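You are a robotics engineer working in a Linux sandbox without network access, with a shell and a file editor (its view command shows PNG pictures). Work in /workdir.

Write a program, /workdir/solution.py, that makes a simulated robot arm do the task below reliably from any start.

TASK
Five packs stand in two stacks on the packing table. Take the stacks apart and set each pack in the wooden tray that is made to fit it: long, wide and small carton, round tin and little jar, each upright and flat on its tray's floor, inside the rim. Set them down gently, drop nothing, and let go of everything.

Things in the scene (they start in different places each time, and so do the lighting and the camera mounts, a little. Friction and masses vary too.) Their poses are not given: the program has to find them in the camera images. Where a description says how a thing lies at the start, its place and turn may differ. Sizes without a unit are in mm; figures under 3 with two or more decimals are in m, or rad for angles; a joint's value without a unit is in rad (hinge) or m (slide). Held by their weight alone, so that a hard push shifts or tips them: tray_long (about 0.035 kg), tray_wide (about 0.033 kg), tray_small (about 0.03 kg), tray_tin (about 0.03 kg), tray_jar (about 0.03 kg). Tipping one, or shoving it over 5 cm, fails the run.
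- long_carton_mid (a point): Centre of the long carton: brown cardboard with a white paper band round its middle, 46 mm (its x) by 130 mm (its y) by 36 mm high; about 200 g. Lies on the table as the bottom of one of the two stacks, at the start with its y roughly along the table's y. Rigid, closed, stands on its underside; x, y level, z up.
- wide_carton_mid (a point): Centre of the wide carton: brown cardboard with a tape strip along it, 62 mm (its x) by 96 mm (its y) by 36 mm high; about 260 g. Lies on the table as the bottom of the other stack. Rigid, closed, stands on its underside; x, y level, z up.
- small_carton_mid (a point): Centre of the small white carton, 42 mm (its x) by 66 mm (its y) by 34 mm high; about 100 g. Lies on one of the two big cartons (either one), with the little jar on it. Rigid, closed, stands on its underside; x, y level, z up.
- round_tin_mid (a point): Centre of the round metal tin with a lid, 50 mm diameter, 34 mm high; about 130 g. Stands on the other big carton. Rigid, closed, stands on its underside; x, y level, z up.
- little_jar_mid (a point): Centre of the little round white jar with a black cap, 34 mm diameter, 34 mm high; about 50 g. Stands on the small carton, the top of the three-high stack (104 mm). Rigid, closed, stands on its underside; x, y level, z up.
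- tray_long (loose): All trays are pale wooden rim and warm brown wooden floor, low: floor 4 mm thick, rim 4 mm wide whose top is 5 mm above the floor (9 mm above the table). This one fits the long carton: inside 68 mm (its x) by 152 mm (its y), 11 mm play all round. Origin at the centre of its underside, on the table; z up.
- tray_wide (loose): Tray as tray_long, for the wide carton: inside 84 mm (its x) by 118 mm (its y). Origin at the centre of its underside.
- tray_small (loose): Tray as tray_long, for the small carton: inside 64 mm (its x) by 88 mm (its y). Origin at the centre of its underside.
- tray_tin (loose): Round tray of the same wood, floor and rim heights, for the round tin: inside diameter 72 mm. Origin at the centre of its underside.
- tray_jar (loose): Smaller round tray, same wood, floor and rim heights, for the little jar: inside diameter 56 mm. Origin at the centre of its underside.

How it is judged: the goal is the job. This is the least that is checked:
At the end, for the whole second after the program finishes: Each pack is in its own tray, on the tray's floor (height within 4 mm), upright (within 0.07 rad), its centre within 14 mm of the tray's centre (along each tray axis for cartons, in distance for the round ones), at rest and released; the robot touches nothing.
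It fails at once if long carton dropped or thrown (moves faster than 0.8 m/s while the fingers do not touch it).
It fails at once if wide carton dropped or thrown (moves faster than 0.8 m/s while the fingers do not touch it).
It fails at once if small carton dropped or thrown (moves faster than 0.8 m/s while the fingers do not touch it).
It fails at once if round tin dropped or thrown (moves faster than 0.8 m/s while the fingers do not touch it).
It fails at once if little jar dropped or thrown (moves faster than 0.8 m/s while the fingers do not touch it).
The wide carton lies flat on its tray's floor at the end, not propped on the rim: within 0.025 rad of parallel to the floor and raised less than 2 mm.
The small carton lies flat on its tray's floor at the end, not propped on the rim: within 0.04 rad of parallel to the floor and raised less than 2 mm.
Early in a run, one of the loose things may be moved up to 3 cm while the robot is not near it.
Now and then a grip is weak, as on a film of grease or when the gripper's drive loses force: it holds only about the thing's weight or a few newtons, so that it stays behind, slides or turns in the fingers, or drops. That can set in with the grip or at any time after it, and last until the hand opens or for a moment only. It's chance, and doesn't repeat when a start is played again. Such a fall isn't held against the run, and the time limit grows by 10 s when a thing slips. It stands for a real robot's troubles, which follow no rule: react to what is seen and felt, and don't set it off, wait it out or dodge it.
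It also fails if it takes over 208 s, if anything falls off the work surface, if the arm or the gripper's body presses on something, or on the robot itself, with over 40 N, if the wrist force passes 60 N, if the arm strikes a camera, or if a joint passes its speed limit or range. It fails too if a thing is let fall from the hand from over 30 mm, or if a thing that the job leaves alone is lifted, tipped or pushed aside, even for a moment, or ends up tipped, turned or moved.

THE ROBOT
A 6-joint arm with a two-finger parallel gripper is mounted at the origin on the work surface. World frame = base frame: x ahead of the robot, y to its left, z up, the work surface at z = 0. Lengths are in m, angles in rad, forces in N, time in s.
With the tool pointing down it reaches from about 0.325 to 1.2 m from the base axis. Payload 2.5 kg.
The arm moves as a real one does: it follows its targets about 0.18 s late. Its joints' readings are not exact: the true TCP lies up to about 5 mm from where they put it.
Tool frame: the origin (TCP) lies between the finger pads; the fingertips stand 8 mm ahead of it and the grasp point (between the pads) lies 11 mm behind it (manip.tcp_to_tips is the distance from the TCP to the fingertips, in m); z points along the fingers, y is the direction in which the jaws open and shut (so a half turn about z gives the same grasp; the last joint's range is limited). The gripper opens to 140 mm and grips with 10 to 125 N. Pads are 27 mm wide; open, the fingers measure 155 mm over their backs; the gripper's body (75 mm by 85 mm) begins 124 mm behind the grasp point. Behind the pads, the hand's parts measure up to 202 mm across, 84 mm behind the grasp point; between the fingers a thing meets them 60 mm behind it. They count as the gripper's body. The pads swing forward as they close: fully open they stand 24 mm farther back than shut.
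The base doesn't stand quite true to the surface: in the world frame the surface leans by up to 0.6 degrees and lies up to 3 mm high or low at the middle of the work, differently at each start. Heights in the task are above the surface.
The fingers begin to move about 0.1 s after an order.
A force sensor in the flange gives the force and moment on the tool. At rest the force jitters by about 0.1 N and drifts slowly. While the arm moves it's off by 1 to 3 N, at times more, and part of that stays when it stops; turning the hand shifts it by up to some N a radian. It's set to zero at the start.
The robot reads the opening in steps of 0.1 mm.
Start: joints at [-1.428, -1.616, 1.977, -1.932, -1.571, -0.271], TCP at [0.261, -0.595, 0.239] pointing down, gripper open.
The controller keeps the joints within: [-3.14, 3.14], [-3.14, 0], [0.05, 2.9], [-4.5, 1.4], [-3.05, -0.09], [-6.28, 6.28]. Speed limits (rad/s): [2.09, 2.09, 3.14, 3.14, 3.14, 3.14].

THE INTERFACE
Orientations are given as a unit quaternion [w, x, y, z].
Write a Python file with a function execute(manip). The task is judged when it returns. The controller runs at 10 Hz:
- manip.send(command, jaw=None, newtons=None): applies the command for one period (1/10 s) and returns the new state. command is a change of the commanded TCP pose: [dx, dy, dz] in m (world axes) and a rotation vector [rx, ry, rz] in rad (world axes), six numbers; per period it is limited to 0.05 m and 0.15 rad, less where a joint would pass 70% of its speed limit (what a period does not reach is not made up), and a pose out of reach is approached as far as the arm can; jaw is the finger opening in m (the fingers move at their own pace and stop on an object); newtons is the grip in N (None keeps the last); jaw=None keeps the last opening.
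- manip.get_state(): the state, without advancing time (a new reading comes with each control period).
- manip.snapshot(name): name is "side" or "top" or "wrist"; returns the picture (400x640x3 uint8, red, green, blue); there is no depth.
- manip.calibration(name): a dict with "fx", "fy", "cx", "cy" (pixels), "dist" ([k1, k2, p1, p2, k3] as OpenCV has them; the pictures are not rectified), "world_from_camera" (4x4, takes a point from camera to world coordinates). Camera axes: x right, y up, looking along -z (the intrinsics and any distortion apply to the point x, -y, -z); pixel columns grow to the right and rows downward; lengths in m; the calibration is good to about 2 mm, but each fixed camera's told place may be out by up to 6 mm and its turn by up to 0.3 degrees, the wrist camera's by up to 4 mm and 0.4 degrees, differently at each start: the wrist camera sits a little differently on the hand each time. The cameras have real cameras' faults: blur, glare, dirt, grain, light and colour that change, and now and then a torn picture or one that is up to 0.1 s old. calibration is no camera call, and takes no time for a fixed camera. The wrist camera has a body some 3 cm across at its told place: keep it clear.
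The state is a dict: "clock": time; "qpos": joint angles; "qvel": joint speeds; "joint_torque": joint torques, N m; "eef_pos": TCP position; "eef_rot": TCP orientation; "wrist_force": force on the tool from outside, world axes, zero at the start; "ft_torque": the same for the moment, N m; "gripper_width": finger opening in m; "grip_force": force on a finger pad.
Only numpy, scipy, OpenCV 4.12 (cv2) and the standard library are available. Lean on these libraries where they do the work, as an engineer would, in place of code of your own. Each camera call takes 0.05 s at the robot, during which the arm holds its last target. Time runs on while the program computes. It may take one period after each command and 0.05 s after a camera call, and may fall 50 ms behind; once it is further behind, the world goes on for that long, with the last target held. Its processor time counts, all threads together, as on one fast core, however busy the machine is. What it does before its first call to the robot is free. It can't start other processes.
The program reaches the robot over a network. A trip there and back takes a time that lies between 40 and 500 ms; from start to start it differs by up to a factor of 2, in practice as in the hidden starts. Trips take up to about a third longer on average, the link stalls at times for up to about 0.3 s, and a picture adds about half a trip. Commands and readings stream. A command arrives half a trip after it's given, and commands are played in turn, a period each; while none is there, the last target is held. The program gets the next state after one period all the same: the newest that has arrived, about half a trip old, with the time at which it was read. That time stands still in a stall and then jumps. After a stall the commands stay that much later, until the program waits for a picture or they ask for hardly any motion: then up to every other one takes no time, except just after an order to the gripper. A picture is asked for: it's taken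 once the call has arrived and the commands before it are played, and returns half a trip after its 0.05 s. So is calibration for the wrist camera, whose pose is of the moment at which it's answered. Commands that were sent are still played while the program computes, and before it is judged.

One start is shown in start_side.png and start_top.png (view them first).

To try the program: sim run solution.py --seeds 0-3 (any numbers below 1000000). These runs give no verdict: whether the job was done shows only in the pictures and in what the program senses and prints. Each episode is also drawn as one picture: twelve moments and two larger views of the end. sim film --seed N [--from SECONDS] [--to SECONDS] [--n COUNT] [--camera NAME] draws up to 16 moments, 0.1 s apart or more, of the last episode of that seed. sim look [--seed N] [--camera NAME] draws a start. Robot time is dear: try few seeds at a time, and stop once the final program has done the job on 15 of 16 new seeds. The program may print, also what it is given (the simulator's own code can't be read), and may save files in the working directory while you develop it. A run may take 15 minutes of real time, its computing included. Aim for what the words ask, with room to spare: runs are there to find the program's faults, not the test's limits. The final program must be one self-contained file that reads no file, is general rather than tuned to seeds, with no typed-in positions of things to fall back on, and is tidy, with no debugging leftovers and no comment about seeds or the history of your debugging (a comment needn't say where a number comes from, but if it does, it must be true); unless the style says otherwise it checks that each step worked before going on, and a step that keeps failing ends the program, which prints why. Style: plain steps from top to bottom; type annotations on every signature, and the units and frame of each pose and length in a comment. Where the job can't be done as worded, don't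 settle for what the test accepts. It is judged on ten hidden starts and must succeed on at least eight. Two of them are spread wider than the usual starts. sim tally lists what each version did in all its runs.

View /workdir/start_side.png

View /workdir/start_top.png

```bash
cd /workdir; ls -la; sim --help; nproc; python3 -c "import numpy,scipy,cv2,sys;print(numpy.__version__,scipy.__version__,cv2.__version__,sys.version)"
```

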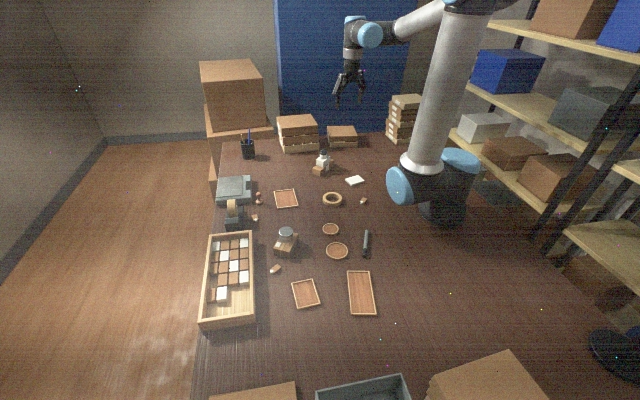

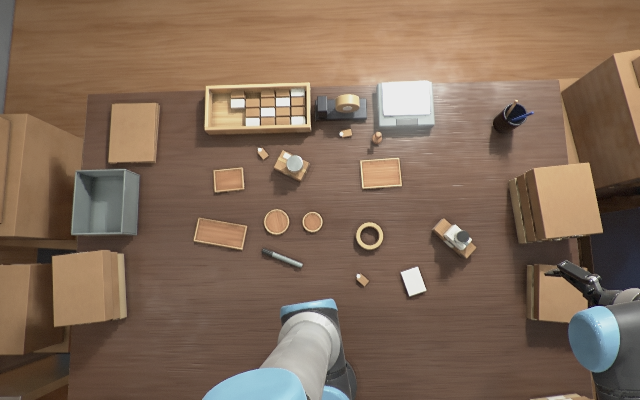

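```text
total 804
drwxr-xr-x  3 agent agent   4096 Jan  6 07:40 .
drwxr-xr-x 23 root  root    4096 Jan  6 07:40 ..
drwxr-xr-x  2 agent agent   4096 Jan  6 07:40 pics
-rw-r--r--  1 agent agent 489571 Jan  1  1970 start_side.png
-rw-r--r--  1 agent agent 319325 Jan  1  1970 start_top.png
usage: sim [-h] {run,look,film,tally} ...

positional arguments:
  {run,look,film,tally}

options:
  -h, --help            show this help message and exit
4
2.3.5 1.16.1 4.12.0 3.13.15 (main, Aug  5 2026, 12:25:43) [GCC 15.3.0]
```

```bash
cd /workdir; ls pics; for c in run look film tally; do sim $c --help; done; for s in 0 1 2 3; do sim look --seed $s; done
```

```text
usage: sim run [-h] [--seeds SEEDS] [--film] program

positional arguments:
  program

options:
  -h, --help     show this help message and exit
  --seeds SEEDS
  --film
usage: sim look [-h] [--seed SEED] [--camera CAMERA]

options:
  -h, --help       show this help message and exit
  --seed SEED
  --camera CAMERA
usage: sim film [-h] [--seed SEED] [--from START] [--to STOP] [--n N]
                [--camera CAMERA]

options:
  -h, --help       show this help message and exit
  --seed SEED
  --from START
  --to STOP
  --n N
  --camera CAMERA
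usage: sim tally [-h] [program]

positional arguments:
  program

options:
  -h, --help  show this help message and exit
picture: /workdir/pics/look_1.png
picture: /workdir/pics/look_2.png
picture: /workdir/pics/look_3.png
picture: /workdir/pics/look_4.png
```

View /workdir/pics/look_1.png

View /workdir/pics/look_2.png

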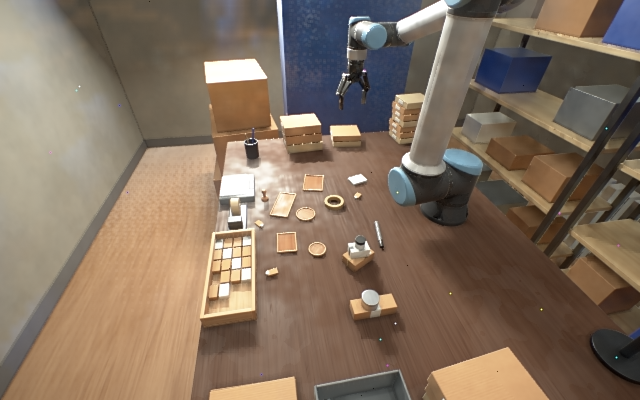

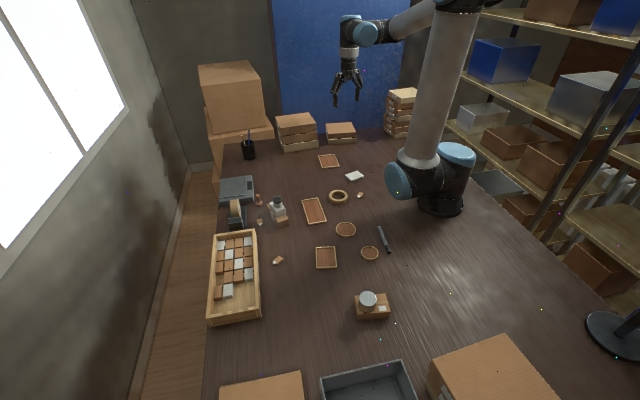

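```bash
cd /workdir; mkdir -p looks; time (for s in $(seq 0 11); do p=$(sim look --seed $s --camera top | awk '{print $2}'); cp $p looks/top_$s.png; done); sim look --seed 0 --camera wrist
python3 -c "
import cv2,numpy as np
ims=[cv2.imread(f'looks/top_{i}.png') for i in range(12)]
print(ims[0].shape)
c=[cv2.resize(i[70:330,130:530],None,fx=1.6,fy=1.6,interpolation=cv2.INTER_CUBIC) for i in ims]
cv2.imwrite('m.png',np.vstack([np.hstack(c[i:i+3]) for i in range(0,12,3)]))"
```

View /workdir/m.png

```text
picture: /workdir/pics/look_17.png
(400, 640, 3)

real	0m16.915s
user	0m0.345s
sys	0m0.096s
```

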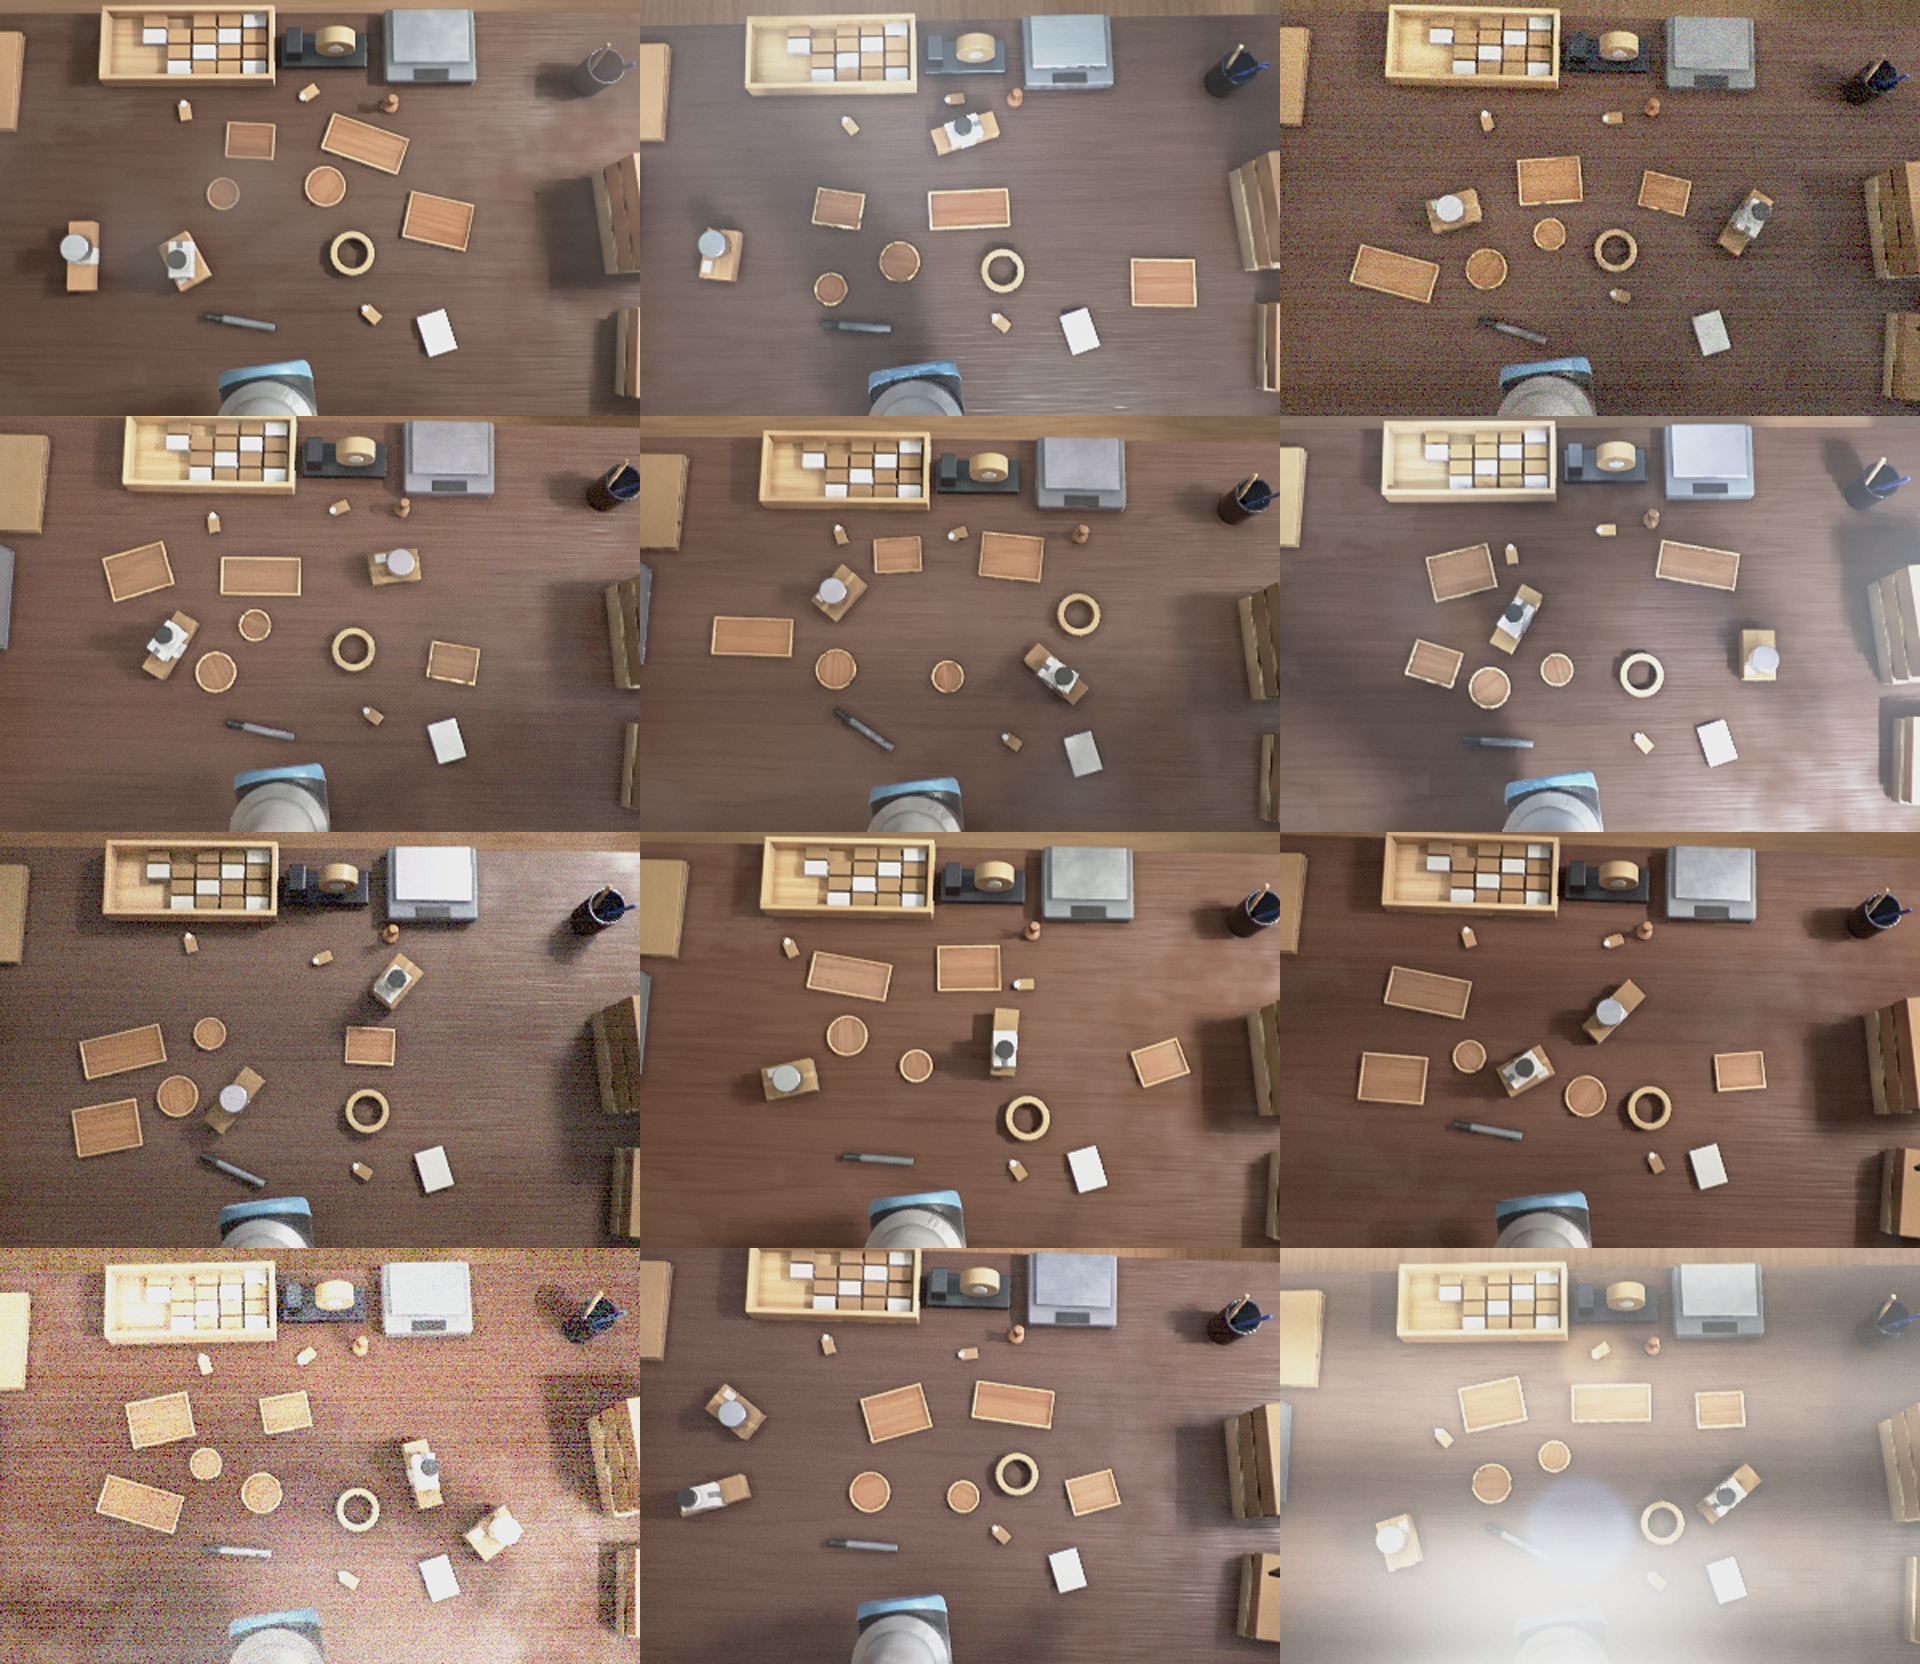

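View /workdir/pics/look_17.png

```bash
cd /workdir; cat > probe0.py <<'E'
import numpy as np, time, pickle
def execute(manip):
    np.set_printoptions(precision=4,suppress=True,linewidth=150)
    print([a for a in dir(manip) if not a.startswith('_')], manip.tcp_to_tips)
    s=manip.get_state(); print(s)
    for n in ['top','side','wrist']:
        print(n,manip.calibration(n), manip.get_state()['clock'])
    for n in ['top','side','wrist']:
        im=manip.snapshot(n); print(n,manip.get_state()['clock'])
    for i in range(5):
        s=manip.send([0,0,0,0,0,0]); print(s['clock'],s['eef_pos'],s['wrist_force'])
E
time sim run probe0.py --seeds 0
```

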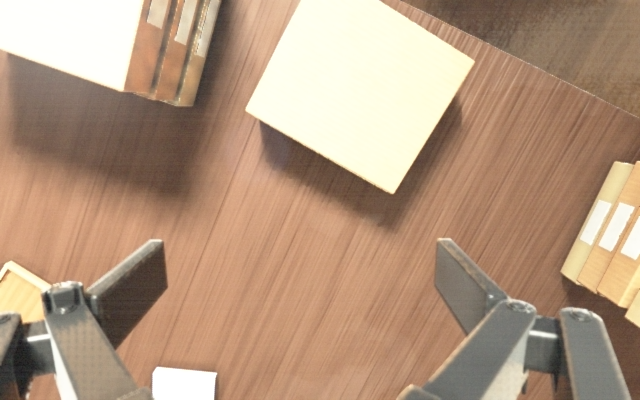

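```text
seed 0: ran (2.94 s)
  peaks (forces smoothed over 0.04 s; joint_speed as a share of its limit): {'wrist_N': 0.03, 'joint_speed': 0.0}
  printed:
    ['PlanningError', 'calibration', 'get_state', 'send', 'snapshot', 'tcp_to_tips'] 0.008
    {'clock': 0.0, 'qpos': array([-1.428 , -1.6163,  1.9774, -1.9319, -1.5708, -0.271 ]), 'qvel': array([ 0.0007, -0.0005, -0.0012, -0.0008, -0.002 ,  0.0003]), 'joint_torque': array([ -0.2017, -40.2549, -44.6773,  -4.2625,   0.0013,   0.0033]), 'eef_pos': array([ 0.2614, -0.5952,  0.2392]), 'eef_rot': array([ 0.    ,  0.8373, -0.5468, -0.    ]), 'wrist_force': array([0., 0., 0.]), 'ft_torque': array([-0.    , -0.0004,  0.0003]), 'grip_force': 0.0, 'gripper_width': 0.140052}
    top {'fx': 386.4222222222222, 'fy': 386.5611111111111, 'cx': 321.1, 'cy': 199.57777777777778, 'dist': array([ 0.0087, -0.0566, -0.0003,  0.0001,  0.0376]), 'world_from_camera': array([[-0.0073,  0.9915, -0.1302,  0.3878],
           [-1.    , -0.0077, -0.0026, -0.0347],
           [-0.0036,  0.1302,  0.9915,  1.2134],
           [ 0.    ,  0.    ,  0.    ,  1.    ]])} 0.0
    side {'fx': 291.0111111111112, 'fy': 291.0111111111112, 'cx': 317.72777777777776, 'cy': 204.23333333333332, 'dist': array([0., 0., 0., 0., 0.]), 'world_from_camera': array([[-0.9846, -0.0964,  0.1458,  0.7042],
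           [ 0.1739, -0.6264,  0.7599,  0.8374],
           [ 0.0181,  0.7735,  0.6335,  0.8036],
           [ 0.    ,  0.    ,  0.    ,  1.    ]])} 0.0
    wrist {'fx': 406.5611111111111, 'fy': 406.5611111111111, 'cx': 320.32222222222225, 'cy': 202.72222222222223, 'dist': array([0., 0., 0., 0., 0.]), 'world_from_camera': array([[-0.9153,  0.3921,  0.0926,  0.2825],
           [-0.4028, -0.8906, -0.2112, -0.6704],
           [-0.0004, -0.2306,  0.9731,  0.4558],
           [ 0.    ,  0.    ,  0.    ,  1.    ]])} 0.0917
    top 0.375
    side 0.6667
    wrist 0.9583
    1.0417 [ 0.2614 -0.5952  0.2392] [-0.0725 -0.0445  0.2284]
    1.1333 [ 0.2614 -0.5952  0.2392] [0.0844 0.0781 0.0275]
    1.2333 [ 0.2614 -0.5952  0.2392] [-0.0867 -0.1451 -0.1847]
    1.35 [ 0.2614 -0.5952  0.2392] [ 0.1543 -0.2345  0.1022]
    1.4333 [ 0.2614 -0.5952  0.2392] [ 0.0226 -0.1841  0.1039]
seed 0 drawn, picture: /workdir/pics/film_1_0.png
1 run

real	0m4.701s
user	0m0.024s
sys	0m0.008s
```

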